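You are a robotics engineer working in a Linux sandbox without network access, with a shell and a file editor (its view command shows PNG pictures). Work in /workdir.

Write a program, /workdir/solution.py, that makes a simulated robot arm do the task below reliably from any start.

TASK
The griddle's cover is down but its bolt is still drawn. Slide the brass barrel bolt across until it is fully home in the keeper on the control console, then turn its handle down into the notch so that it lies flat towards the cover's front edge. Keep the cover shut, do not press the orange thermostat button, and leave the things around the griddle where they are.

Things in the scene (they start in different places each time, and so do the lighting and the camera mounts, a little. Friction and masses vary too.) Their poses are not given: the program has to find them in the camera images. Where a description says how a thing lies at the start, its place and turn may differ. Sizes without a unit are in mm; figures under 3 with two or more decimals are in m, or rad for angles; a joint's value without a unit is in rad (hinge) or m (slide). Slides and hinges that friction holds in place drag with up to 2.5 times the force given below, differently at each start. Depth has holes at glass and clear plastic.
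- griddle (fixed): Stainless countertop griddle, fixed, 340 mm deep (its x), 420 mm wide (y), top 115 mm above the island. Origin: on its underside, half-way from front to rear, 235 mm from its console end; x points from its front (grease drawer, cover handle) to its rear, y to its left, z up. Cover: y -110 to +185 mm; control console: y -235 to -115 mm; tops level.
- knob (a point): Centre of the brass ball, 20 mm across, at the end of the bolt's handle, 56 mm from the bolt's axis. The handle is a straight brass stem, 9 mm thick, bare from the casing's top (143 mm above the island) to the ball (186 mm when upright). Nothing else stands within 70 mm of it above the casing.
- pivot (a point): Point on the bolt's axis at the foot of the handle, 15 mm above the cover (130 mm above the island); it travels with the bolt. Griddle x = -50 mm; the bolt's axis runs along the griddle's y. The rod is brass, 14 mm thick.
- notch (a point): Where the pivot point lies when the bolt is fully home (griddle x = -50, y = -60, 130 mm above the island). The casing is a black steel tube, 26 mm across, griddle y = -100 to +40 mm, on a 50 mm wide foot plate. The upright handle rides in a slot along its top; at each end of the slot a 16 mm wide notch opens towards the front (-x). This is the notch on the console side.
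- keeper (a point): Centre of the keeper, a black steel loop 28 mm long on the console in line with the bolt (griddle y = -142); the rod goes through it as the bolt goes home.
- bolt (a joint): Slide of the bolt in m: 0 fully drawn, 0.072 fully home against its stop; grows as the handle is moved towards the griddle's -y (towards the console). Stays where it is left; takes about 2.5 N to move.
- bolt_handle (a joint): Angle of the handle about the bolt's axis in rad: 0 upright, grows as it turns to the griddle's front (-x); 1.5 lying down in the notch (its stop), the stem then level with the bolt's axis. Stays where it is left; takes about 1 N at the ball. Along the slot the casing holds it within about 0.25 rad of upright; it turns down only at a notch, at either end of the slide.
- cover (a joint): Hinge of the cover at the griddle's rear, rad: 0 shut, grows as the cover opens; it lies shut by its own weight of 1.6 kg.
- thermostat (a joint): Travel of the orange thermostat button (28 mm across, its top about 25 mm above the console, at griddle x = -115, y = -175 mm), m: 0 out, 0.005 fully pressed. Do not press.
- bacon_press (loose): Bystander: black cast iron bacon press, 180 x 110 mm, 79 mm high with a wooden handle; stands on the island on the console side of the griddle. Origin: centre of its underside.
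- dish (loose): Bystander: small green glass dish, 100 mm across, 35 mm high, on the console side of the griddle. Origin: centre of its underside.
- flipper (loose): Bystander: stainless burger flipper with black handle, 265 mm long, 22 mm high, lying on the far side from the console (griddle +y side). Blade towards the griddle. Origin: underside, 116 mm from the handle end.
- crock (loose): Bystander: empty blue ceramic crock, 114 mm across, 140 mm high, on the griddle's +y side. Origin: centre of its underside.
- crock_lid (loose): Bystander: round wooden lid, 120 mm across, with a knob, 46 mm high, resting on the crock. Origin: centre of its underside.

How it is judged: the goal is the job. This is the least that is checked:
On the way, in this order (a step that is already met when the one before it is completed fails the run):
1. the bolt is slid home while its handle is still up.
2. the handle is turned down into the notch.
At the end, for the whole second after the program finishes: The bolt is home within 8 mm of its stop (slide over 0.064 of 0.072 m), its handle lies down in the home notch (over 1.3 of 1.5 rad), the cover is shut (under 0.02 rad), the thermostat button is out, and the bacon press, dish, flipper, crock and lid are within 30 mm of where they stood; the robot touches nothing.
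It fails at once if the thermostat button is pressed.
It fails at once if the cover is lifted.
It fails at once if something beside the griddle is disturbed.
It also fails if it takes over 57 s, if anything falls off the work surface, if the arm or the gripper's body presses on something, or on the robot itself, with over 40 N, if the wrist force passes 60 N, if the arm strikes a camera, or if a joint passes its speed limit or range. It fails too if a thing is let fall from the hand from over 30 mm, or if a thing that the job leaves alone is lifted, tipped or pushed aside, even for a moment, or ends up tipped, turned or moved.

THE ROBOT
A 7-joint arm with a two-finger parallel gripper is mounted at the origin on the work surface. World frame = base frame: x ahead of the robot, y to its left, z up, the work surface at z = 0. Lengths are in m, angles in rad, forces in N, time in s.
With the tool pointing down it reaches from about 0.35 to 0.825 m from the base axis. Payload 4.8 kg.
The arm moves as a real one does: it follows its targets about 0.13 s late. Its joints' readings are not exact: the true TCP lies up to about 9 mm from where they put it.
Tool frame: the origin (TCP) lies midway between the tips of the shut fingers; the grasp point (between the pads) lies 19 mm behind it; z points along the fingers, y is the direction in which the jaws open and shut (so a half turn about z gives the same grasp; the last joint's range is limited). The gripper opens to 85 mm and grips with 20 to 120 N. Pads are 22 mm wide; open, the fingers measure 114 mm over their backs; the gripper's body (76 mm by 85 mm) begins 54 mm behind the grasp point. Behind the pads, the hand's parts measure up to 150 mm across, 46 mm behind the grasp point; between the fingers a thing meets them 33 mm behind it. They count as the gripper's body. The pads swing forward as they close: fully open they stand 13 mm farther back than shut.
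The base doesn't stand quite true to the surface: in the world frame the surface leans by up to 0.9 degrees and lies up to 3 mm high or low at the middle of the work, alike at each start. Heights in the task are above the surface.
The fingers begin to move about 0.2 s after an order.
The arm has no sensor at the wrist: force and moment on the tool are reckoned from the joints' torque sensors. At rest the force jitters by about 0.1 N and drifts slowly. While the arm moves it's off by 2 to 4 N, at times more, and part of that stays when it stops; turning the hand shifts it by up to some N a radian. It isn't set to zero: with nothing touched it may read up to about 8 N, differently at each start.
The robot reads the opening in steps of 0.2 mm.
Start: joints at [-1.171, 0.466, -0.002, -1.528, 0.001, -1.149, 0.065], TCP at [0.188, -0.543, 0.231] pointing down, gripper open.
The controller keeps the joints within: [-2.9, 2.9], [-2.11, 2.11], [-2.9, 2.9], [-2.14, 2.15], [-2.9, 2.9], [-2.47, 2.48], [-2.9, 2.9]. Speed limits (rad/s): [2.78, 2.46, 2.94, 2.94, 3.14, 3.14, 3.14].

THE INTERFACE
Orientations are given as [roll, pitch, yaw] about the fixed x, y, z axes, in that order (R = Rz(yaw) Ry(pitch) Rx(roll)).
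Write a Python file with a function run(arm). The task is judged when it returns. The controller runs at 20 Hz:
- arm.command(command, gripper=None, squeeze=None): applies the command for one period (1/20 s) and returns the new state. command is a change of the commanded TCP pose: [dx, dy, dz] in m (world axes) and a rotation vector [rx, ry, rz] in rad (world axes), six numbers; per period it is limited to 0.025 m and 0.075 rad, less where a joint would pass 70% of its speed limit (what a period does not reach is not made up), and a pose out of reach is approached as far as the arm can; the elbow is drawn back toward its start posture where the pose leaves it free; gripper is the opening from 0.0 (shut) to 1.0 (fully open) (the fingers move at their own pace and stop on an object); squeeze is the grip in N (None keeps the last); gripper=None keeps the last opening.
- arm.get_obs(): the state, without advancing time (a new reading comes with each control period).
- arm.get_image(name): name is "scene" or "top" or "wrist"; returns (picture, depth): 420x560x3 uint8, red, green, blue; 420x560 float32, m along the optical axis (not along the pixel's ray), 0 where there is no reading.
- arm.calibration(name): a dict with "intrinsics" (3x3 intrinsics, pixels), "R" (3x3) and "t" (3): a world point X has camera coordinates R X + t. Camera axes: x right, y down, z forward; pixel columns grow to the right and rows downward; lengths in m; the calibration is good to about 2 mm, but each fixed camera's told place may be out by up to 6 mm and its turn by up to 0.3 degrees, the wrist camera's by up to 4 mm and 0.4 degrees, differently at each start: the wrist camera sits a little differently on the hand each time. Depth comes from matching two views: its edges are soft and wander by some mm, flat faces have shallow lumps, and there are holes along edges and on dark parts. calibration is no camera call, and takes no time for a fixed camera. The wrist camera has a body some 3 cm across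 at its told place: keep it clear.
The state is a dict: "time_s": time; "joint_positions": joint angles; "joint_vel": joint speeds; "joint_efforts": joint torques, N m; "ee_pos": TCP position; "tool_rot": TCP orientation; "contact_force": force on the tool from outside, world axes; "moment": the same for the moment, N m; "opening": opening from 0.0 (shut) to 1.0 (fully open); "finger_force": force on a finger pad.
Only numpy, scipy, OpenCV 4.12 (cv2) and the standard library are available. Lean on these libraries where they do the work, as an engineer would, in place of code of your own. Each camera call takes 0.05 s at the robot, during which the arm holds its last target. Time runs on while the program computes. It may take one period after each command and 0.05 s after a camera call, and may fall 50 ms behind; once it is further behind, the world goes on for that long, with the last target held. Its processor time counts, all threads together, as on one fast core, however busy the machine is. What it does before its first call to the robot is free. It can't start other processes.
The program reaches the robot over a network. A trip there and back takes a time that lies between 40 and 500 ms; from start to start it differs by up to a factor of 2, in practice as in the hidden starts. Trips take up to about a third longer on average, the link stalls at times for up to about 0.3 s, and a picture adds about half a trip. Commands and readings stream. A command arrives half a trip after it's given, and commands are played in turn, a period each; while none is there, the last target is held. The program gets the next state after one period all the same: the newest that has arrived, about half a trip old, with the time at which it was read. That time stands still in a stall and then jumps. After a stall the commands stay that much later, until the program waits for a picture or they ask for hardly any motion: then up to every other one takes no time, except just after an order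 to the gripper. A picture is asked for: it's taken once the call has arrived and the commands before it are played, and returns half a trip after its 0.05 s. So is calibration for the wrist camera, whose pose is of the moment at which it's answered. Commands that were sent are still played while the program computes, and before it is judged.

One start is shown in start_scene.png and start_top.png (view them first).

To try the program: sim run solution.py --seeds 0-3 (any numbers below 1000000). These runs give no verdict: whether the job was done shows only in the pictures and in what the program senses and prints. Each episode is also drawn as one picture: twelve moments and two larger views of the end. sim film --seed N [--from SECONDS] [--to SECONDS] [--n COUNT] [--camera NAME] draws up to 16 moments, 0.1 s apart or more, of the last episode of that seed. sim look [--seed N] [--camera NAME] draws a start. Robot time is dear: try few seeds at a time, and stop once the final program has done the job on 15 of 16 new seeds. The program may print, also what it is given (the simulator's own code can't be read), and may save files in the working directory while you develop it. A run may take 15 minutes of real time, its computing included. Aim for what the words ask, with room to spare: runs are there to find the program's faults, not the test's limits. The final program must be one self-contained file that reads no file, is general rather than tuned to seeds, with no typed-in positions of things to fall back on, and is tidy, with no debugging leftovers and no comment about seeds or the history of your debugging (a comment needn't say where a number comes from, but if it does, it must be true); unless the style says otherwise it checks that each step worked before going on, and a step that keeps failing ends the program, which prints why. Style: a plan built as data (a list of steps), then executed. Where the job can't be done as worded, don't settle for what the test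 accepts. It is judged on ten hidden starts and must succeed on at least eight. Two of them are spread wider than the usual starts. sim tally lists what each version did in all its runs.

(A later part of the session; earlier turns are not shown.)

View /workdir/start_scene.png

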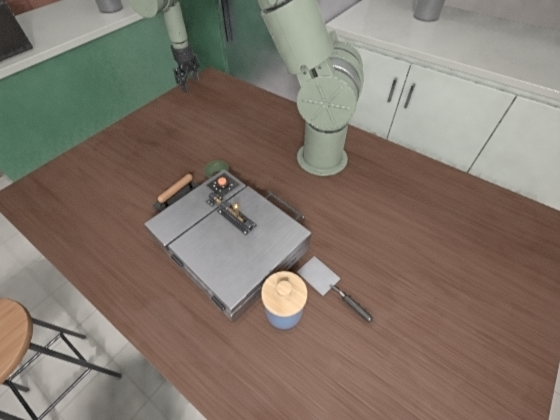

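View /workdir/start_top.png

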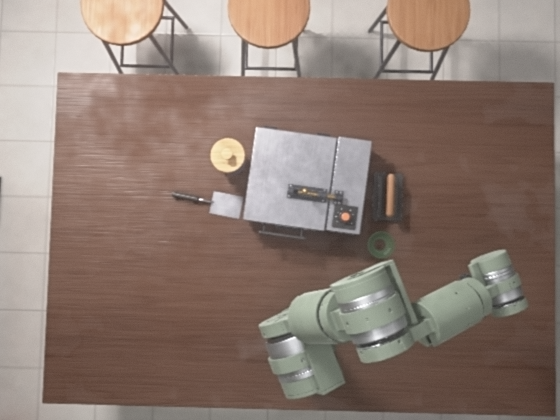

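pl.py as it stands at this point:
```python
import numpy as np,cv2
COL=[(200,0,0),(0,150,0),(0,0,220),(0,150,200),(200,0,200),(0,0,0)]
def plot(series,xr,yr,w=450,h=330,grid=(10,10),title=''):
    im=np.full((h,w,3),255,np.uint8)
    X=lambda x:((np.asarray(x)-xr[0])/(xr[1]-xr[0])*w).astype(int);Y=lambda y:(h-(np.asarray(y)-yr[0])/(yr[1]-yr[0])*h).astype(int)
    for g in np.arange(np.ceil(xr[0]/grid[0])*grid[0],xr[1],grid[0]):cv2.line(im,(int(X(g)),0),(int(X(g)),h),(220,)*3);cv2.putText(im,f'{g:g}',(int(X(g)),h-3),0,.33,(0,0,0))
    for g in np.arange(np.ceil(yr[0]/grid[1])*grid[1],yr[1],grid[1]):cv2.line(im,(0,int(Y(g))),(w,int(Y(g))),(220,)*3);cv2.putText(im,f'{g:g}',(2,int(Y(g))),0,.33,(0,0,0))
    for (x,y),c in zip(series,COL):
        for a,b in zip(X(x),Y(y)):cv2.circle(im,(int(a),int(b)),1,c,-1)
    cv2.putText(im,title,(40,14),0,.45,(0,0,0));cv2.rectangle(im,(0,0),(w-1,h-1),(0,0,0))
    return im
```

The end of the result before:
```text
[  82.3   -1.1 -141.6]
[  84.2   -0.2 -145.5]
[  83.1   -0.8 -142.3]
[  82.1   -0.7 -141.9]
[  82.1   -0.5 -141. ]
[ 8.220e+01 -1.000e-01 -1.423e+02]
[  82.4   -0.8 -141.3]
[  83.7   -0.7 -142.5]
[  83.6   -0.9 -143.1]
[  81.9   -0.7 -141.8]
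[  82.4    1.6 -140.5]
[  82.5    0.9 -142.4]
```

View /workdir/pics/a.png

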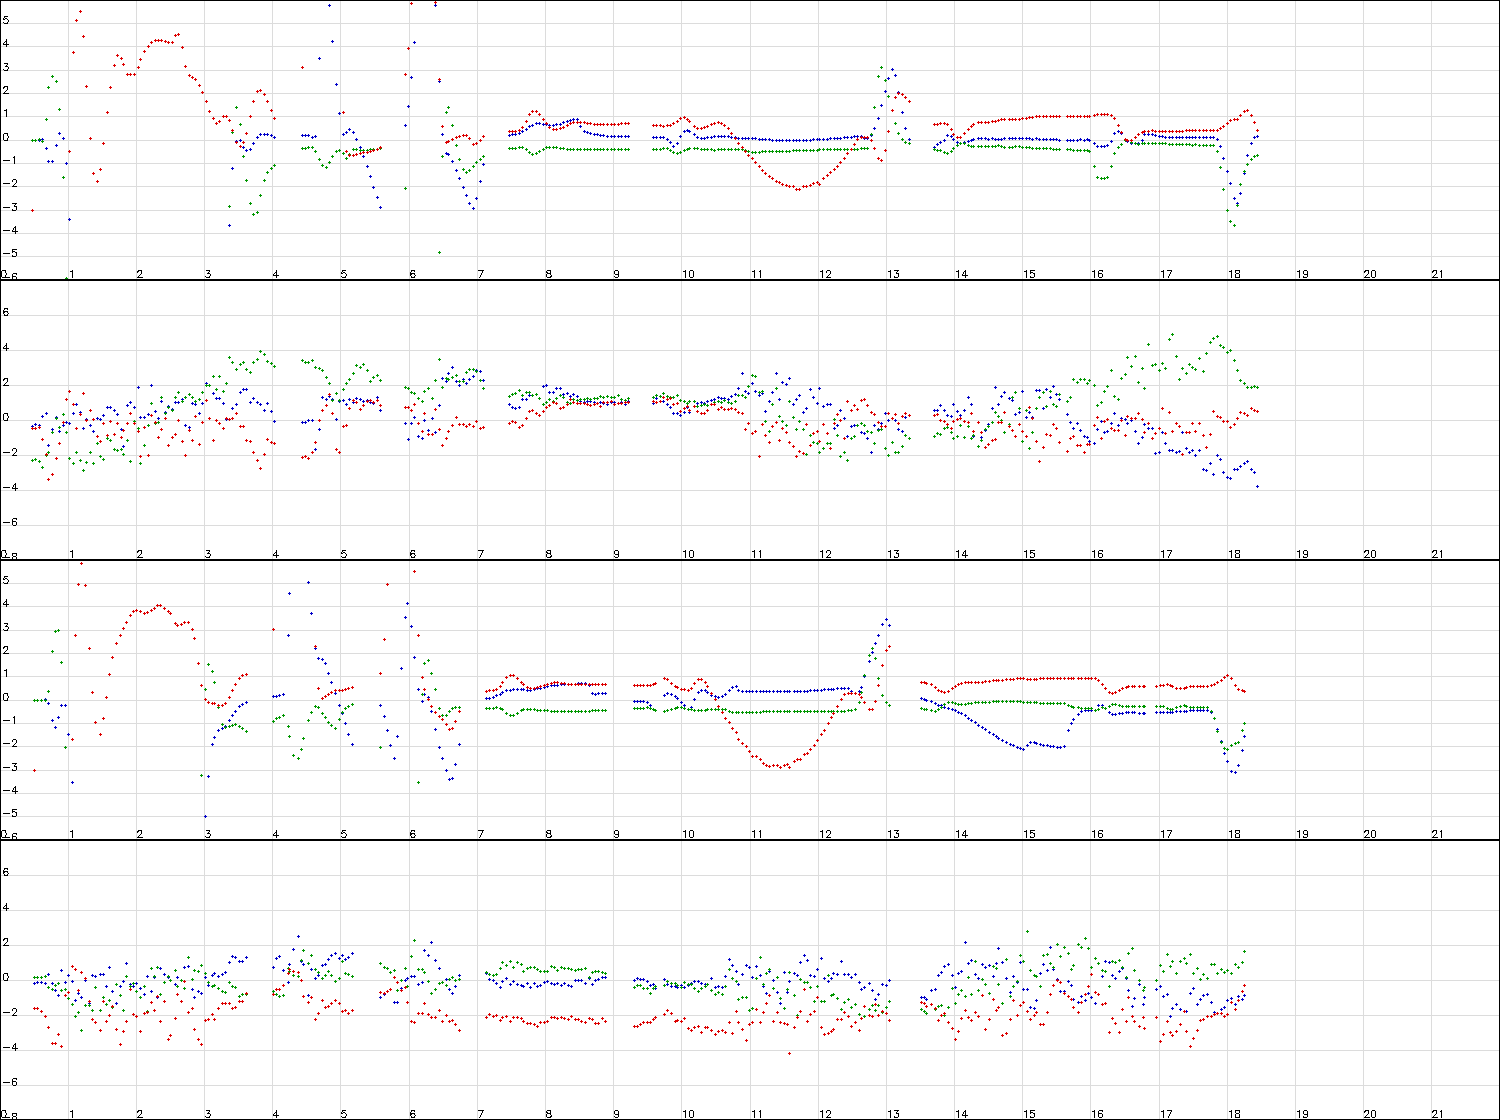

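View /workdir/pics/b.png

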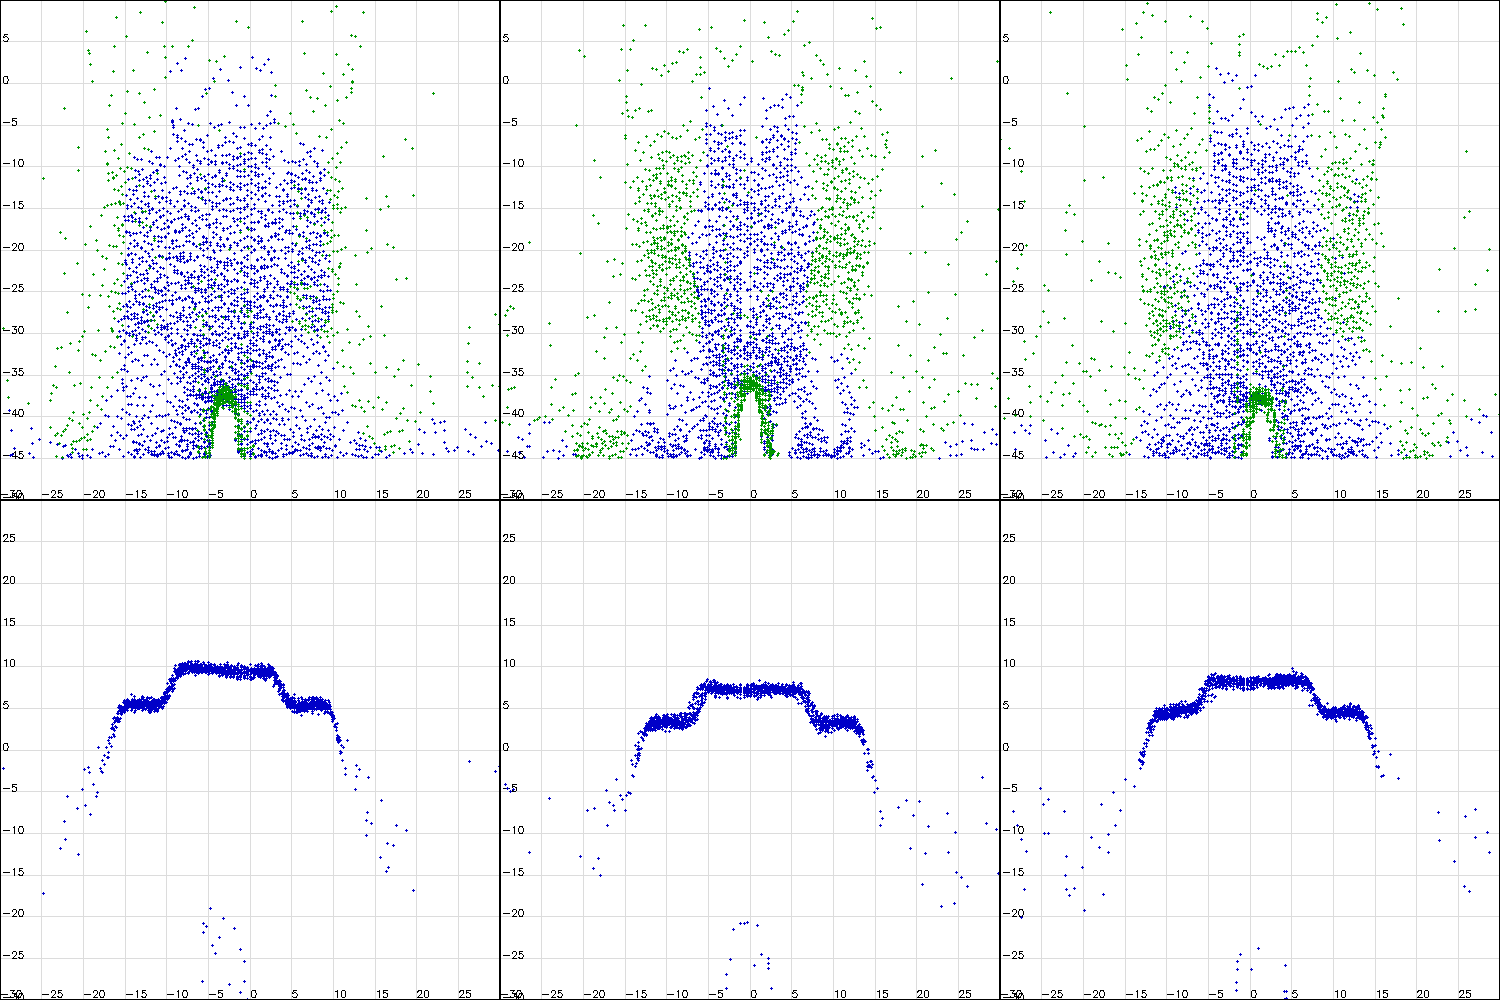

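```bash
cd /workdir; cat > solution.py <<'E'
"""Slide the griddle's barrel bolt home and turn its handle down into the notch.

The fixed cameras find the griddle; the wrist camera then measures the bolt. The hand points
down with its jaws along the bolt's axis and pinches the ball, so that one grasp serves for both
motions: a pad pushes the bolt along, and the ball swivels between the pads as the handle turns.

Lengths are in m, angles in rad, forces in N, times in s. PLAN, at the end, lists the steps.
"""
from dataclasses import dataclass
from typing import Callable, Optional

import cv2
import numpy as np
from scipy.optimize import least_squares
from scipy.spatial.transform import Rotation

# The griddle, in its own frame.
TOP_HEIGHT = 0.115
TOP_SIZE = (0.340, 0.420)
TOP_CENTRE = np.array([0.0, -0.025, 0.0])
BUTTON = np.array([-0.115, -0.175, 0.140])
NOTCH = np.array([-0.050, -0.060, 0.130])

# The bolt, in the notch frame: the griddle's axes, with the origin at NOTCH.
AXIS_HEIGHT = NOTCH[2] - TOP_HEIGHT
TUBE_RADIUS = 0.013
CLOSED_TUBE = ((-0.096, -0.068), (-0.040, -0.008), (0.080, 0.100))  # y: keeper, casing's ends
STROKE = 0.072
HANDLE_LENGTH = 0.056
HANDLE_STOP = 1.5
BALL_RADIUS = 0.010

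# The robot.
PERIOD = 0.05
FULL_OPENING = 0.085
PAD_HALF_WIDTH = 0.011
TOOL_DOWN = np.diag([1.0, -1.0, -1.0])  # tool axes in the griddle frame: jaws along the bolt

# How the job is done.
TRAVEL_HEIGHT = 0.29
VIEW_POINT = np.array([-0.010, 0.020, 0.100])  # TCP in the notch frame while looking
PINCH_DEPTH = 0.011  # of the ball's centre behind the TCP; the tips then clear the cover
APPROACH_OPENING = 0.045
SQUEEZE = 20.0
STOP_FORCE = 7.0  # rise in force that shows that a stop is reached
JAM_FORCE = 25.0
HOME_TOLERANCE = 0.003
DOWN_TOLERANCE = 0.10
TIME_LIMIT = 57.0


class StepFailed(Exception):
    """A step did not have its intended result."""


def require(condition, reason):
    if not condition:
        raise StepFailed(reason)


@dataclass
class Frame:
    """A frame given by its origin and its axes (the columns) in the world."""

    origin: np.ndarray
    axes: np.ndarray

    def to_world(self, points):
        return self.origin + np.asarray(points) @ self.axes.T

    def to_local(self, points):
        return (np.asarray(points) - self.origin) @ self.axes


def turn_about_z(angle):
    return Rotation.from_euler("z", angle).as_matrix()


def ball_position(gap, angle):
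    """Centre of the ball in the notch frame, with the bolt `gap` short of home."""
    return np.array([-HANDLE_LENGTH * np.sin(angle), gap, HANDLE_LENGTH * np.cos(angle)])


# ------------------------------------------------------------------------------- perception

def capture(arm, camera):
    """World points and colours of all the pixels that have a depth."""
    picture, depth = arm.get_image(camera)
    calibration = arm.calibration(camera)
    rows, columns = np.nonzero(depth)
    rays = np.c_[columns, rows, np.ones(len(rows))] @ np.linalg.inv(calibration["intrinsics"]).T
    points = (rays * depth[rows, columns, None] - calibration["t"]) @ calibration["R"]
    return points, picture[rows, columns]


def fit_plane(points, bands):
    """(a, b, c) of the dominant plane z = a x + b y + c, refitted in narrowing bands."""
    require(len(points) > 200, "too little of a flat surface is in view")
    design = np.c_[points[:, :2], np.ones(len(points))]
    plane = np.array([0.0, 0.0, np.median(points[:, 2])])
    for band in bands:
        near = np.abs(points[:, 2] - design @ plane) < band
        plane = np.linalg.lstsq(design[near], points[near, 2], rcond=None)[0]
    return plane


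def largest_outline(mask):
    outlines, _ = cv2.findContours(mask, cv2.RETR_EXTERNAL, cv2.CHAIN_APPROX_SIMPLE)
    require(len(outlines) > 0, "nothing as high and as wide as the griddle is in view")
    return max(outlines, key=cv2.contourArea)


def fit_griddle(clouds):
    """The griddle's frame from the outline of its top; the orange button tells front from rear."""
    extent, cell = 1.2, 0.005
    raised, orange = [], []
    for points, colours in clouds:
        near = np.abs(points[:, :2]).max(axis=1) < extent
        island = fit_plane(points[near & (np.abs(points[:, 2]) < 0.03)][::20], (0.02, 0.01, 0.006))
        above_top = points[:, 2] - points[:, :2] @ island[:2] - island[2] - TOP_HEIGHT
        raised.append(points[near & (np.abs(above_top) < 0.015), :2])
        reddish = colours[:, 0] > 1.35 * colours[:, 2] + 10
        orange.append(points[near & reddish & (above_top > -0.005) & (above_top < 0.04), :2])
    raised, orange = np.vstack(raised), np.vstack(orange)

    mask = np.zeros((int(2 * extent / cell) + 1,) * 2, np.uint8)
    columns, rows = ((raised + extent) / cell).astype(int).T
    mask[rows, columns] = 1
    outline = largest_outline(cv2.medianBlur(mask, 3))
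    mask = cv2.drawContours(np.zeros_like(mask), [outline], 0, 1, cv2.FILLED)
    wider_than_crock = cv2.getStructuringElement(cv2.MORPH_ELLIPSE, (29, 29))
    mask = cv2.morphologyEx(mask, cv2.MORPH_OPEN, wider_than_crock)
    centre, size, degrees = cv2.minAreaRect(largest_outline(mask))
    require(np.allclose(np.sort(size) * cell, TOP_SIZE, atol=0.04),
            "the raised outline is not of the griddle's size")

    centre = np.r_[(np.array(centre) + 0.5) * cell - extent, 0.0]
    yaw = np.radians(degrees if size[0] < size[1] else degrees + 90)
    frames = [Frame(centre - axes @ TOP_CENTRE, axes) for axes in map(turn_about_z, (yaw, yaw + np.pi))]
    votes = [np.sum(np.linalg.norm(orange - frame.to_world(BUTTON)[:2], axis=1) < 0.035)
             for frame in frames]
    require(max(votes) > 2 * min(votes) + 5, "the thermostat button is not seen")
    return frames[np.argmax(votes)]


def fit_camera_error(points, tool):
    """How far the wrist camera misplaces things (tool axes), from the edges of the shut pads."""
    x, y, z = tool.to_local(points).T
    fingers = (np.abs(x - PAD_HALF_WIDTH) < 0.012) & (np.abs(y) < 0.02) & (np.abs(z + 0.02) < 0.008)
    require(fingers.sum() > 200, "the shut fingers are not seen")
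    edges = fingers & (x > np.percentile(x[fingers], 90) - 0.002)
    error = np.array([np.median(x[edges]) - PAD_HALF_WIDTH, np.percentile(y[edges], (5, 95)).mean(), 0])
    require(np.linalg.norm(error) < 0.009, "the fingers are not seen where they should be")
    return error


def fit_notch(points, guess):
    """The notch frame: height and tilt from the cover, the rest from the casing and the keeper."""
    local = guess.to_local(points)
    local = local[(np.abs(local[:, 0]) < 0.10) & (np.abs(local[:, 1]) < 0.14)]
    a, b, c = fit_plane(local[np.abs(local[:, 2] + AXIS_HEIGHT) < 0.025][::10], (0.008, 0.003, 0.0015))
    tilt = Rotation.from_rotvec([b, -a, 0.0]).as_matrix()
    level = Frame(np.array([0.0, 0.0, c + AXIS_HEIGHT]), tilt)
    local = level.to_local(local)
    local = local[(np.abs(local[:, 0]) < 0.04) & (local[:, 2] < TUBE_RADIUS + 0.003)]

    crest_height = TUBE_RADIUS - 0.003
    x, y, z = local[local[:, 2] > crest_height].T
    require(len(x) > 300, "the bolt's casing is not seen")
    line = least_squares(lambda p: x - p[0] - p[1] * y, [np.median(x), 0.0], loss="cauchy", f_scale=0.008)
    line = least_squares(lambda p: np.hypot(x - p[0] - p[1] * y, z) - TUBE_RADIUS, line.x,
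                         loss="cauchy", f_scale=0.0005)
    axis = Frame(np.array([line.x[0], 0.0, 0.0]), turn_about_z(-np.arctan(line.x[1])))

    local = axis.to_local(local)
    _, y, z = local[np.abs(local[:, 0]) < 0.003].T
    shifts = np.arange(-0.03, 0.03, 0.00025)
    along = y - shifts[:, None]
    closed = np.any([(along > start) & (along < end) for start, end in CLOSED_TUBE], axis=0)
    agreement = np.mean(closed == (z > crest_height), axis=1)
    require(agreement.max() > 0.85, "what is seen does not match the bolt's casing")
    origin = axis.to_world([0.0, shifts[agreement.argmax()], 0.0])
    return Frame(guess.to_world(level.to_world(origin)), guess.axes @ level.axes @ axis.axes)


def fit_handle(points, notch):
    """(gap to home, handle angle), from a sphere fitted to the ball."""
    local = notch.to_local(points)
    x, y, z = local.T
    ball = local[(np.abs(np.hypot(x, z) - HANDLE_LENGTH) < BALL_RADIUS + 0.003) & (z > 0.004)
                 & (np.abs(y - STROKE / 2) < STROKE / 2 + 2 * BALL_RADIUS)]
    require(len(ball) > 100, "the ball is not seen")
    start = np.median(ball, axis=0) - [0.0, 0.0, 0.7 * BALL_RADIUS]
    sphere = least_squares(lambda centre: np.linalg.norm(ball - centre, axis=1) - BALL_RADIUS, start,
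                           loss="cauchy", f_scale=0.0005)
    x, y, z = sphere.x
    require(np.sum(np.abs(sphere.fun) < 0.001) > 100 and abs(np.hypot(x, z) - HANDLE_LENGTH) < 0.004,
            "what is seen does not match the ball")
    return y, np.arctan2(-x, z)


# ----------------------------------------------------------------------------------- motion

class Hand:
    """Keeps the commanded TCP pose and streams smooth motions to the arm."""

    def __init__(self, arm):
        self.arm = arm
        self.state = arm.get_obs()
        self.adopt_measured_pose()
        self.force_zero = self.state["contact_force"]

    @property
    def tool(self):
        """The measured tool frame."""
        return Frame(self.state["ee_pos"], Rotation.from_euler("xyz", self.state["tool_rot"]).as_matrix())

    @property
    def force(self):
        return self.state["contact_force"] - self.force_zero

    @property
    def opening(self):
        return self.state["opening"] * FULL_OPENING

    def adopt_measured_pose(self):
        self.position = self.tool.origin
        self.rotation = Rotation.from_matrix(self.tool.axes)

    def step(self, position, rotation=None, **gripper):
        rotation = self.rotation if rotation is None else rotation
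        change = np.r_[position - self.position, (rotation * self.rotation.inv()).as_rotvec()]
        self.state = self.arm.command(change, **gripper)
        self.position, self.rotation = position, rotation

    def hold(self, duration):
        """Stay put; returns the mean force."""
        forces = []
        for _ in range(round(duration / PERIOD)):
            self.step(self.position)
            forces.append(self.force)
        return np.mean(forces, axis=0)

    def catch_up(self):
        """Wait until the readings show the result of all the commands given so far."""
        self.arm.calibration("wrist")  # answered only once the queued commands are played
        self.hold(0.25)

    def settle(self):
        """Wait until the arm has come to rest."""
        self.catch_up()
        for _ in range(10):
            before = self.state
            self.hold(0.25)
            fresh = self.state["time_s"] - before["time_s"] > 0.15
            if fresh and np.linalg.norm(self.state["ee_pos"] - before["ee_pos"]) < 0.0003:
                return

    def tare(self):
        self.force_zero = self.force_zero + self.hold(0.2)

    def order_opening(self, opening):
        self.step(self.position, gripper=opening / FULL_OPENING, squeeze=SQUEEZE)

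    def follow(self, path, duration, axes=None, force_limit=JAM_FORCE):
        """Run along path(0..1) with a soft start and stop, turning to `axes` on the way."""
        start = self.rotation
        turn = np.zeros(3) if axes is None else (Rotation.from_matrix(axes) * start.inv()).as_rotvec()
        count = int(np.ceil(max(duration, np.linalg.norm(turn) / 0.8, 0.4) / PERIOD))
        for share in (1 - np.cos(np.linspace(0, np.pi, count + 1)[1:])) / 2:
            self.step(path(share), Rotation.from_rotvec(share * turn) * start)
            load = np.linalg.norm(self.force)
            if load > force_limit:
                self.step(self.position + 0.5 * (self.tool.origin - self.position))
                raise StepFailed(f"the hand met {load:.0f} N on its way")

    def move(self, goal, speed, axes=None, **limit):
        start = self.position
        self.follow(lambda s: start + s * (goal - start), np.linalg.norm(goal - start) / speed, axes, **limit)

    def swing(self, goal, speed, axes):
        """Move round the base rather than past it."""
        start, end = (np.array([np.hypot(x, y), np.arctan2(y, x), z]) for x, y, z in (self.position, goal))

        def path(share):
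            radius, bearing, height = start + share * (end - start)
            return np.array([radius * np.cos(bearing), radius * np.sin(bearing), height])

        self.follow(path, np.linalg.norm(goal - self.position) / speed, axes)

    def require_arrived(self, tolerance):
        miss = np.linalg.norm(self.tool.origin - self.position)
        if miss > tolerance:
            self.adopt_measured_pose()
            raise StepFailed(f"the hand stopped {miss * 1000:.0f} mm from its goal")


# ------------------------------------------------------------------------------------ steps

class Job:
    """What is known so far, and the steps' actions and checks."""

    def __init__(self, arm):
        self.arm = arm
        self.hand = Hand(arm)
        self.notch = None
        self.camera_error = None
        self.gap = None
        self.angle = None

    def tcp_for(self, gap, angle):
        return self.notch.to_world(ball_position(gap, angle) - [0.0, 0.0, PINCH_DEPTH])

    def carry(self, gap, angle, speed):
        """Take the pinched ball to a new gap and angle."""
        start, end = np.array([self.gap, self.angle]), np.array([gap, angle])
        length = np.linalg.norm((end - start) * [1.0, HANDLE_LENGTH])

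        def path(share):
            self.gap, self.angle = start + share * (end - start)
            return self.tcp_for(self.gap, self.angle)

        self.hand.follow(path, length / speed)

    def find_griddle(self):
        griddle = fit_griddle([capture(self.arm, camera) for camera in ("top", "scene")])
        self.notch = Frame(griddle.to_world(NOTCH), griddle.axes)

    def go_over_bolt(self):
        hand = self.hand
        hand.order_opening(0.0)
        hand.move(np.r_[hand.position[:2], TRAVEL_HEIGHT], 0.15)
        view = self.notch.to_world(VIEW_POINT)
        hand.swing(np.r_[view[:2], TRAVEL_HEIGHT], 0.28, self.notch.axes @ TOOL_DOWN)
        hand.move(view, 0.06)
        hand.settle()
        hand.require_arrived(0.005)

    def measure_bolt(self):
        self.hand.settle()
        points, _ = capture(self.arm, "wrist")
        self.hand.hold(PERIOD)
        tool = self.hand.tool
        if self.camera_error is None:
            self.camera_error = fit_camera_error(points, tool)
        points = points - tool.axes @ self.camera_error
        notch = fit_notch(points, self.notch)
        self.gap, self.angle = fit_handle(points, notch)
        self.notch = notch
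        print(f"bolt {self.gap * 1000:.1f} mm from home, handle at {self.angle:.2f} rad")

    def pinch_ball(self):
        hand = self.hand
        goal = self.tcp_for(self.gap, self.angle)
        hand.order_opening(APPROACH_OPENING)
        hand.move(np.r_[goal[:2], hand.position[2]], 0.05, self.notch.axes @ TOOL_DOWN)
        hand.catch_up()
        hand.tare()
        hand.move(goal, 0.04)
        hand.settle()
        hand.require_arrived(0.003)
        hand.tare()
        hand.order_opening(0.0)
        hand.catch_up()
        hand.hold(0.8)
        print("pinch", hand.opening, hand.state["finger_force"], hand.force @ self.notch.axes)

    def slide_home(self):
        self.carry(self.gap, 0.0, 0.015)
        self.carry(0.003, 0.0, 0.02)
        self.hand.settle()
        for _ in range(8):
            f = self.hand.hold(0.2) @ self.notch.axes
            print("seat", round(self.gap, 4), f.round(1), (self.notch.to_local(self.hand.tool.origin) * 1e3).round(1), self.hand.opening)
            if f[1] > 14:
                break
            self.carry(self.gap - 0.001, 0.0, 0.01)
            self.hand.catch_up()
        self.carry(self.gap + 0.0015, 0.0, 0.01)

    def turn_down(self):
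        self.carry(self.gap, HANDLE_STOP - 0.05, 0.022)
        self.hand.settle()
        for _ in range(8):
            f = self.hand.hold(0.2) @ self.notch.axes
            print("down", round(self.angle, 4), f.round(1), (self.notch.to_local(self.hand.tool.origin) * 1e3).round(1), self.hand.opening)
            if f[2] > 14:
                break
            self.carry(self.gap, self.angle + 0.018, 0.01)
            self.hand.catch_up()
        self.carry(self.gap, self.angle - 0.018, 0.01)

    def let_go(self):
        hand = self.hand
        hand.order_opening(APPROACH_OPENING)
        hand.catch_up()
        hand.hold(0.5)
        view = self.notch.to_world(VIEW_POINT)
        hand.move(np.r_[hand.position[:2], view[2]], 0.08)
        hand.order_opening(FULL_OPENING)
        hand.move(view, 0.06)


def run(arm):
    job = Job(arm)
    for f in (job.find_griddle, job.go_over_bolt, job.measure_bolt, job.pinch_ball, job.slide_home, job.turn_down, job.let_go, job.measure_bolt):
        f()
        print(f.__name__, job.hand.state["time_s"])
        DEV["notch"] = job.notch.origin, job.notch.axes
E
cat > devtail.py <<'E'

DEV={}
_run=run
class _Spy:
    def __init__(s,a):s.a=a;s.log=[];s.img=[];s.p=a.get_obs()['ee_pos'].copy()
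    def get_obs(s):return s.a.get_obs()
    def command(s,c,**k):
        st=s.a.command(c,**k);s.p=s.p+c[:3];s.log.append((s.p,st));return st
    def get_image(s,n):
        r=s.a.get_image(n);s.img.append([n,r,None,s.a.get_obs()]);return r
    def calibration(s,n):
        r=s.a.calibration(n)
        if s.img and s.img[-1][2] is None:s.img[-1][2]=r
        return r
def run(arm):
    import pickle,os,time
    s=_Spy(arm)
    _init=Job.__init__
    def init(j,a):_init(j,a);DEV['job']=j
    Job.__init__=init
    try:_run(s)
    finally:
        j=DEV['job']
        name=f'/workdir/data/r{int(time.time()*1000)%10**9}.pkl';print(name,'cam',j.camera_error,'notch',j.notch.origin.round(3),np.degrees(np.arctan2(j.notch.axes[1,0],j.notch.axes[0,0])).round())
        pickle.dump(dict(log=s.log,img=s.img,notch=(j.notch.origin,j.notch.axes)),open(name,'wb'))
E
cat > off.py <<'E'
import pickle,time
from solution import *
class A:
    def __init__(s,v):s.v=v
    def get_image(s,n):return s.v[0]
    def calibration(s,n):return s.v[1]
np.set_printoptions(precision=2,suppress=True)
for k in range(3):
    d=pickle.load(open(f'data/q{k}.pkl','rb'))
    t=time.process_time();g=fit_griddle([capture(A(v),'') for v in d['fixed']]);print(g.origin,time.process_time()-t)
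    for j,w in enumerate(d['w'][:4]):
        t=time.process_time();P,_=capture(A(w),'');s=w[2]
        if j==3:print(1e3*fit_camera_error(P,Frame(s['ee_pos'],Rotation.from_euler('xyz',s['tool_rot']).as_matrix())))
        n=fit_notch(P,Frame(g.to_world(NOTCH),g.axes));print(n.origin*1e3,Rotation.from_matrix(n.axes).as_euler('xyz',True),np.array(fit_handle(P,n))*[1e3,1],time.process_time()-t)
E
python3 off.py
```

```text
[ 0.57 -0.01  0.  ] 0.2579343489999999
[539.04 -78.3  132.65] [-0.42 -0.29 12.16] [39.04  0.03] 0.12740526100000005
[541.45 -79.82 133.86] [-0.48 -0.53 12.17] [39.1   0.02] 0.12742834399999992
[539.73 -79.17 132.64] [-0.42 -0.33 12.22] [39.76  0.03] 0.12830719000000013
[-1.46 -3.01  0.  ]
[539.08 -79.05 132.45] [-0.39 -0.26 12.26] [39.78  0.02] 0.15943240699999994
[ 0.47 -0.1   0.  ] 0.22226190000000012
[ 420.2  -158.06  129.79] [-0.67 -0.45 -5.61] [35.5  0. ] 0.11273160199999976
[ 422.51 -158.57  130.41] [-0.67 -0.58 -5.65] [35.38  0.01] 0.1276458840000001
[ 420.56 -158.35  130.62] [-0.6  -0.52 -5.64] [36.41  0.02] 0.1290887599999997
[-3.8   0.28  0.  ]
[ 419.72 -158.01  130.5 ] [-0.59 -0.38 -5.56] [35.99  0.02] 0.14156294000000003
[ 0.56 -0.02  0.  ] 0.19283450200000019
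[518.2  -88.5  131.41] [-0.11 -0.45  1.54] [43.79  0.14] 0.12560757500000008
[519.82 -90.5  130.8 ] [-0.09 -0.44  1.64] [45.42  0.12] 0.1274935300000002
[519.28 -89.5  131.94] [-0.09 -0.51  1.86] [44.84  0.12] 0.11231798199999998
[-2.86  1.02  0.  ]
[518.43 -90.   131.41] [-0.07 -0.41  1.63] [45.07  0.13] 0.12974315199999964
```

```bash
cd /workdir; cat > tr.py <<'E'
import pickle,sys,numpy as np,cv2
from pl import *
G=[]
for f in sys.argv[1:]:
  d=pickle.load(open(f,'rb'));L=d['log'];o,R=d['notch']
  t=np.array([l[1]['time_s'] for l in L]);p=(np.array([l[1]['ee_pos'] for l in L])-o)@R*1e3;F=np.array([l[1]['contact_force'] for l in L])@R
  op=np.array([l[1]['opening'] for l in L])*85
  rad=np.hypot(p[:,0],p[:,2]+11)-56
  T=(6,max(t[-1],30))
  G.append(plot([(t,p[:,i]) for i in range(3)]+[(t,op),(t,rad*10)],T,(-60,60),w=1600,h=280,grid=(1,10),title=f))
  G.append(plot([(t,F[:,i]) for i in range(3)],T,(-25,25),w=1600,h=280,grid=(1,5)))
cv2.imwrite('pics/a.png',np.vstack(G))
E
cat solution.py devtail.py > t.py; sim run t.py --seeds 2-3; python3 tr.py $(ls -t data/r*.pkl|head -2)
```

View /workdir/pics/a.png

```text
seed 2: stopped at 21.00 s: the program stopped with an error, or used up its computing time (21.0 s, 0.06 s of it while the program computed)
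  peaks (forces smoothed over 0.04 s; joint_speed as a share of its limit): {'wrist_N': 26.26, 'joint_speed': 0.24}
  printed:
    Traceback (most recent call last):
      File "/workdir/t.py", line 430, in run
        try:_run(s)
            ~~~~^^^
      File "/workdir/t.py", line 407, in run
        f()
        ~^^
      File "/workdir/t.py", line 382, in turn_down
        self.carry(self.gap, HANDLE_STOP - 0.05, 0.022)
        ~~~~~~~~~~^^^^^^^^^^^^^^^^^^^^^^^^^^^^^^^^^^^^^
      File "/workdir/t.py", line 323, in carry
        self.hand.follow(path, length / speed)
        ~~~~~~~~~~~~~~~~^^^^^^^^^^^^^^^^^^^^^^
      File "/workdir/t.py", line 275, in follow
        raise StepFailed(f"the hand met {load:.0f} N on its way")
    program.StepFailed: the hand met 26 N on its way
    find_griddle 0.0
    go_over_bolt 5.2167
    bolt 36.1 mm from home, handle at 0.02 rad
    measure_bolt 6.7667
    pinch 0.018230210772833724 23.814575672149658 [-0.66210579  0.00639162  5.55665101]
    pinch_ball 12.05
    seat 0.003 [ 1.3  4.3 -0. ] [ 0.1  2.7 45.6] 0.018230210772833724
    seat 0.002 [-0.4  4.5 -7.2] [ 0.   1.4 45.8] 0.018230210772833724
    seat 0.001 [ 0.5  4.6 -2.3] [ 0.1  0.3 45.7] 0.018230210772833724
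    seat 0.0 [ 1.4 12.3 -1.8] [-0.1 -0.5 45.7] 0.018230210772833724
    seat -0.001 [ 0.4 17.8  2.8] [-0.1 -0.7 45.6] 0.018230210772833724
    slide_home 19.3417
    /workdir/data/r214407317.pkl cam [-0.00334467  0.00026149  0.        ] notch [ 0.423 -0.159  0.13 ] -6.0
seed 3: stopped at 22.47 s: the program stopped with an error, or used up its computing time (22.47 s)
  peaks (forces smoothed over 0.04 s; joint_speed as a share of its limit): {'wrist_N': 25.7, 'joint_speed': 0.21}
  printed:
    Traceback (most recent call last):
      File "/workdir/t.py", line 430, in run
        try:_run(s)
            ~~~~^^^
      File "/workdir/t.py", line 407, in run
        f()
        ~^^
      File "/workdir/t.py", line 379, in slide_home
        self.carry(self.gap + 0.0015, 0.0, 0.01)
        ~~~~~~~~~~^^^^^^^^^^^^^^^^^^^^^^^^^^^^^^
      File "/workdir/t.py", line 323, in carry
        self.hand.follow(path, length / speed)
        ~~~~~~~~~~~~~~~~^^^^^^^^^^^^^^^^^^^^^^
      File "/workdir/t.py", line 275, in follow
        raise StepFailed(f"the hand met {load:.0f} N on its way")
    program.StepFailed: the hand met 27 N on its way
    find_griddle 0.0
    go_over_bolt 5.6667
    bolt 42.3 mm from home, handle at 0.00 rad
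    measure_bolt 7.2
    pinch 0.018230210772833724 23.501534163951874 [ 1.44174048 -0.34138387  3.72245425]
    pinch_ball 13.1833
    seat 0.003 [1.8 0.6 7.4] [-0.4  2.8 45.6] 0.018230210772833724
    seat 0.002 [0.6 0.9 4.3] [-0.   2.2 45.7] 0.018230210772833724
    seat 0.001 [2.7 2.3 9. ] [ 0.6  1.3 45.6] 0.018230210772833724
    seat 0.0 [ 1.   2.3 10.4] [ 0.7  0.2 45.5] 0.018230210772833724
    seat -0.001 [ 0.8  8.5 13.3] [ 0.4 -0.1 45.5] 0.018230210772833724
    seat -0.002 [ 0.8 13.9 15.9] [ 0.5 -0.4 45.4] 0.018230210772833724
    seat -0.003 [ 1.  19.3 18.8] [ 0.5 -0.7 45.4] 0.018230210772833724
    /workdir/data/r214409940.pkl cam [ 0.0001081  -0.00024218  0.        ] notch [ 0.533 -0.051  0.133] 28.0
seed 2 drawn, picture: /workdir/pics/film_9_2.png
seed 3 drawn, picture: /workdir/pics/film_9_3.png
2 run
```

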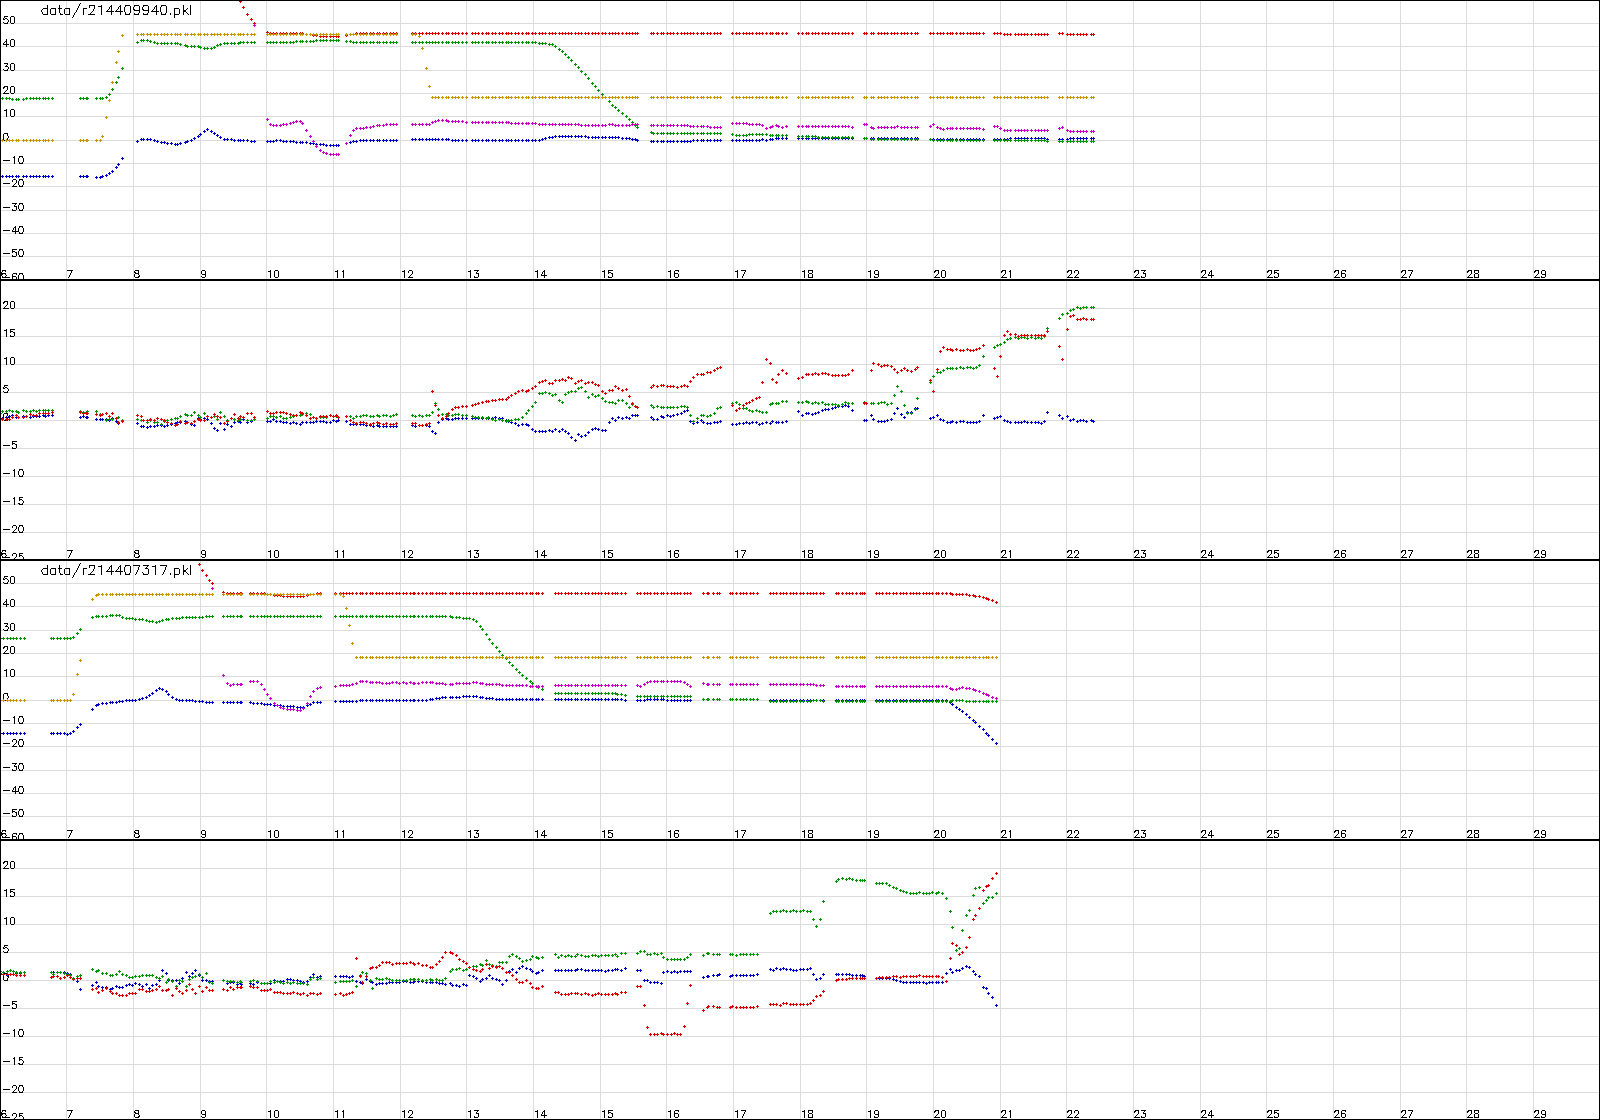

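```bash
cd /workdir; python3 - <<'E'
s=open('solution.py').read()
a=s.index('        hand.order_opening(0.0)\n        hand.catch_up()\n        hand.hold(0.8)');b=s.index('    def slide_home')
s=s[:a]+'''        for w in (0.022,0.021,0.0205,0.020,0.0196,0.0192,0.0188,0.0184,0.018,0.0175,0.017):
            hand.order_opening(w)
            hand.hold(0.3)
            hand.catch_up()
            hand.hold(0.2)
            print("pinch", w, round(hand.opening,4), hand.state["finger_force"], (hand.force @ self.notch.axes).round(1))
            if hand.state["finger_force"]>6:break

'''+s[b:]
s=s.replace("f[1] > 14","f[1] > 8").replace("f[2] > 14","f[2] > 8").replace("self.carry(self.gap + 0.0015, 0.0, 0.01)","self.carry(self.gap + 0.001, 0.0, 0.01)").replace("JAM_FORCE = 25","JAM_FORCE = 35")
s=s.replace("self.hand.opening)","round(self.hand.state['finger_force'],1))")
open('solution.py','w').write(s)
E
cat solution.py devtail.py > t.py; sim run t.py --seeds 2-3; python3 tr.py $(ls -t data/r*.pkl|head -2)
```

View /workdir/pics/a.png

```text
seed 2: ran (43.79 s)
  peaks (forces smoothed over 0.04 s; joint_speed as a share of its limit): {'wrist_N': 31.22, 'joint_speed': 0.24}
  printed:
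    find_griddle 0.0
    go_over_bolt 5.1583
    bolt 37.2 mm from home, handle at 0.02 rad
    measure_bolt 6.7
    pinch 0.022 0.0221 0.0 [ 0.4 -0.1  0. ]
    pinch 0.021 0.0211 0.22881214041262865 [ 0.8  0.1 -0.4]
    pinch 0.0205 0.0206 0.9944645315408707 [ 0.9  1.1 -0.1]
    pinch 0.02 0.0199 1.3793788477778435 [1.2 2.  0.2]
    pinch 0.0196 0.0197 1.4926469209603965 [0.8 2.3 0.6]
    pinch 0.0192 0.0192 4.460662007331848 [0.  2.5 1.5]
    pinch 0.0188 0.0189 8.755514994263649 [-0.8  2.5  2.7]
    pinch_ball 17.4
    seat 0.003 [ 0.2  4.6 -3.9] [-0.1  2.  45.6] 8.6
    seat 0.002 [-1.3  3.2  1.4] [ 0.1  1.8 45.4] 8.8
    seat 0.001 [1.3 3.9 4.2] [-0.2  0.9 45.4] 8.9
    seat 0.0 [-0.6  9.7  7.6] [-0.1  0.3 45.3] 9.5
    slide_home 23.8583
    down 1.45 [-8.2 24.4  4.5] [-54.9  -0.2  -0.1] 12.5
    down 1.468 [-7.7 25.6  4.2] [-55.1  -0.3  -1.1] 13.0
    down 1.486 [-8.  23.8  4. ] [-55.2  -0.2  -2.2] 12.4
    down 1.504 [-11.2  25.4   4.1] [-55.2  -0.2  -3. ] 12.9
    down 1.522 [-8.9 23.6  3.3] [-55.4  -0.1  -4.2] 12.2
    down 1.54 [-8.6 25.2  3.1] [-55.5  -0.2  -5.2] 12.8
    down 1.558 [-11.9  23.8   2.8] [-55.4  -0.1  -6.1] 12.4
    down 1.576 [-9.9 22.   6. ] [-55.6   0.   -7.3] 11.9
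    turn_down 36.7167
    let_go 39.9583
    bolt 0.2 mm from home, handle at 1.52 rad
    measure_bolt 42.3667
    /workdir/data/r214497604.pkl cam [-0.00327608  0.00044504  0.        ] notch [ 0.423 -0.158  0.13 ] -6.0
seed 3: ran (44.31 s)
  peaks (forces smoothed over 0.04 s; joint_speed as a share of its limit): {'wrist_N': 29.48, 'joint_speed': 0.21}
  printed:
    find_griddle 0.0
    go_over_bolt 5.6667
    bolt 42.3 mm from home, handle at 0.00 rad
    measure_bolt 7.2
    pinch 0.022 0.0221 0.0 [-0.4  0.1  0. ]
    pinch 0.021 0.0211 0.0 [-0.1  0.5  0. ]
    pinch 0.0205 0.0204 0.21284305024892092 [-0.3  1.3 -0.2]
    pinch 0.02 0.0199 1.4278064668178558 [-0.1  3.4  0.9]
    pinch 0.0196 0.0197 1.505737347761169 [-0.4  3.   0.8]
    pinch 0.0192 0.0192 4.331303313374519 [-0.8  2.5  1.6]
    pinch 0.0188 0.0189 8.500298112630844 [0.1 1.2 2.7]
    pinch_ball 18.475
    seat 0.003 [1.6 2.3 0.7] [ 0.1  2.5 45.6] 8.5
    seat 0.002 [1.4 2.4 4.5] [-0.2  1.5 45.5] 8.6
    seat 0.001 [ 2.1  2.3 -2.9] [-0.3  0.7 45.7] 8.3
    seat 0.0 [ 0.6  7.8 -7.4] [-0.  -0.1 45.9] 8.4
    seat -0.001 [ 0.7 13.1  0.3] [ 0.  -0.4 45.7] 9.3
    slide_home 26.0333
    down 1.45 [-8.2 18.6  6.5] [-53.   -0.7  -0.7] 11.1
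    down 1.468 [-8.9 21.7  6.5] [-53.2  -0.9  -1.7] 11.8
    down 1.486 [-7.3 21.8  5.3] [-53.5  -0.9  -2.9] 11.8
    down 1.504 [-9.1 25.   6. ] [-53.6  -1.1  -3.8] 12.6
    down 1.522 [-6.7 23.8  5.1] [-53.9  -1.   -5. ] 12.2
    down 1.54 [-9.2 25.3  5.1] [-53.9  -1.1  -5.9] 12.8
    down 1.558 [-7.6 24.7  4.1] [-54.1  -1.1  -7.1] 12.5
    down 1.576 [-9.1 26.4  4.6] [-54.2  -1.2  -8. ] 13.2
    turn_down 38.6
    let_go 41.825
    bolt -0.4 mm from home, handle at 1.50 rad
    measure_bolt 42.8833
    /workdir/data/r214495505.pkl cam [ 0.0001081  -0.00024218  0.        ] notch [ 0.533 -0.05   0.133] 28.0
seed 2 drawn, picture: /workdir/pics/film_11_2.png
seed 3 drawn, picture: /workdir/pics/film_11_3.png
2 run
```

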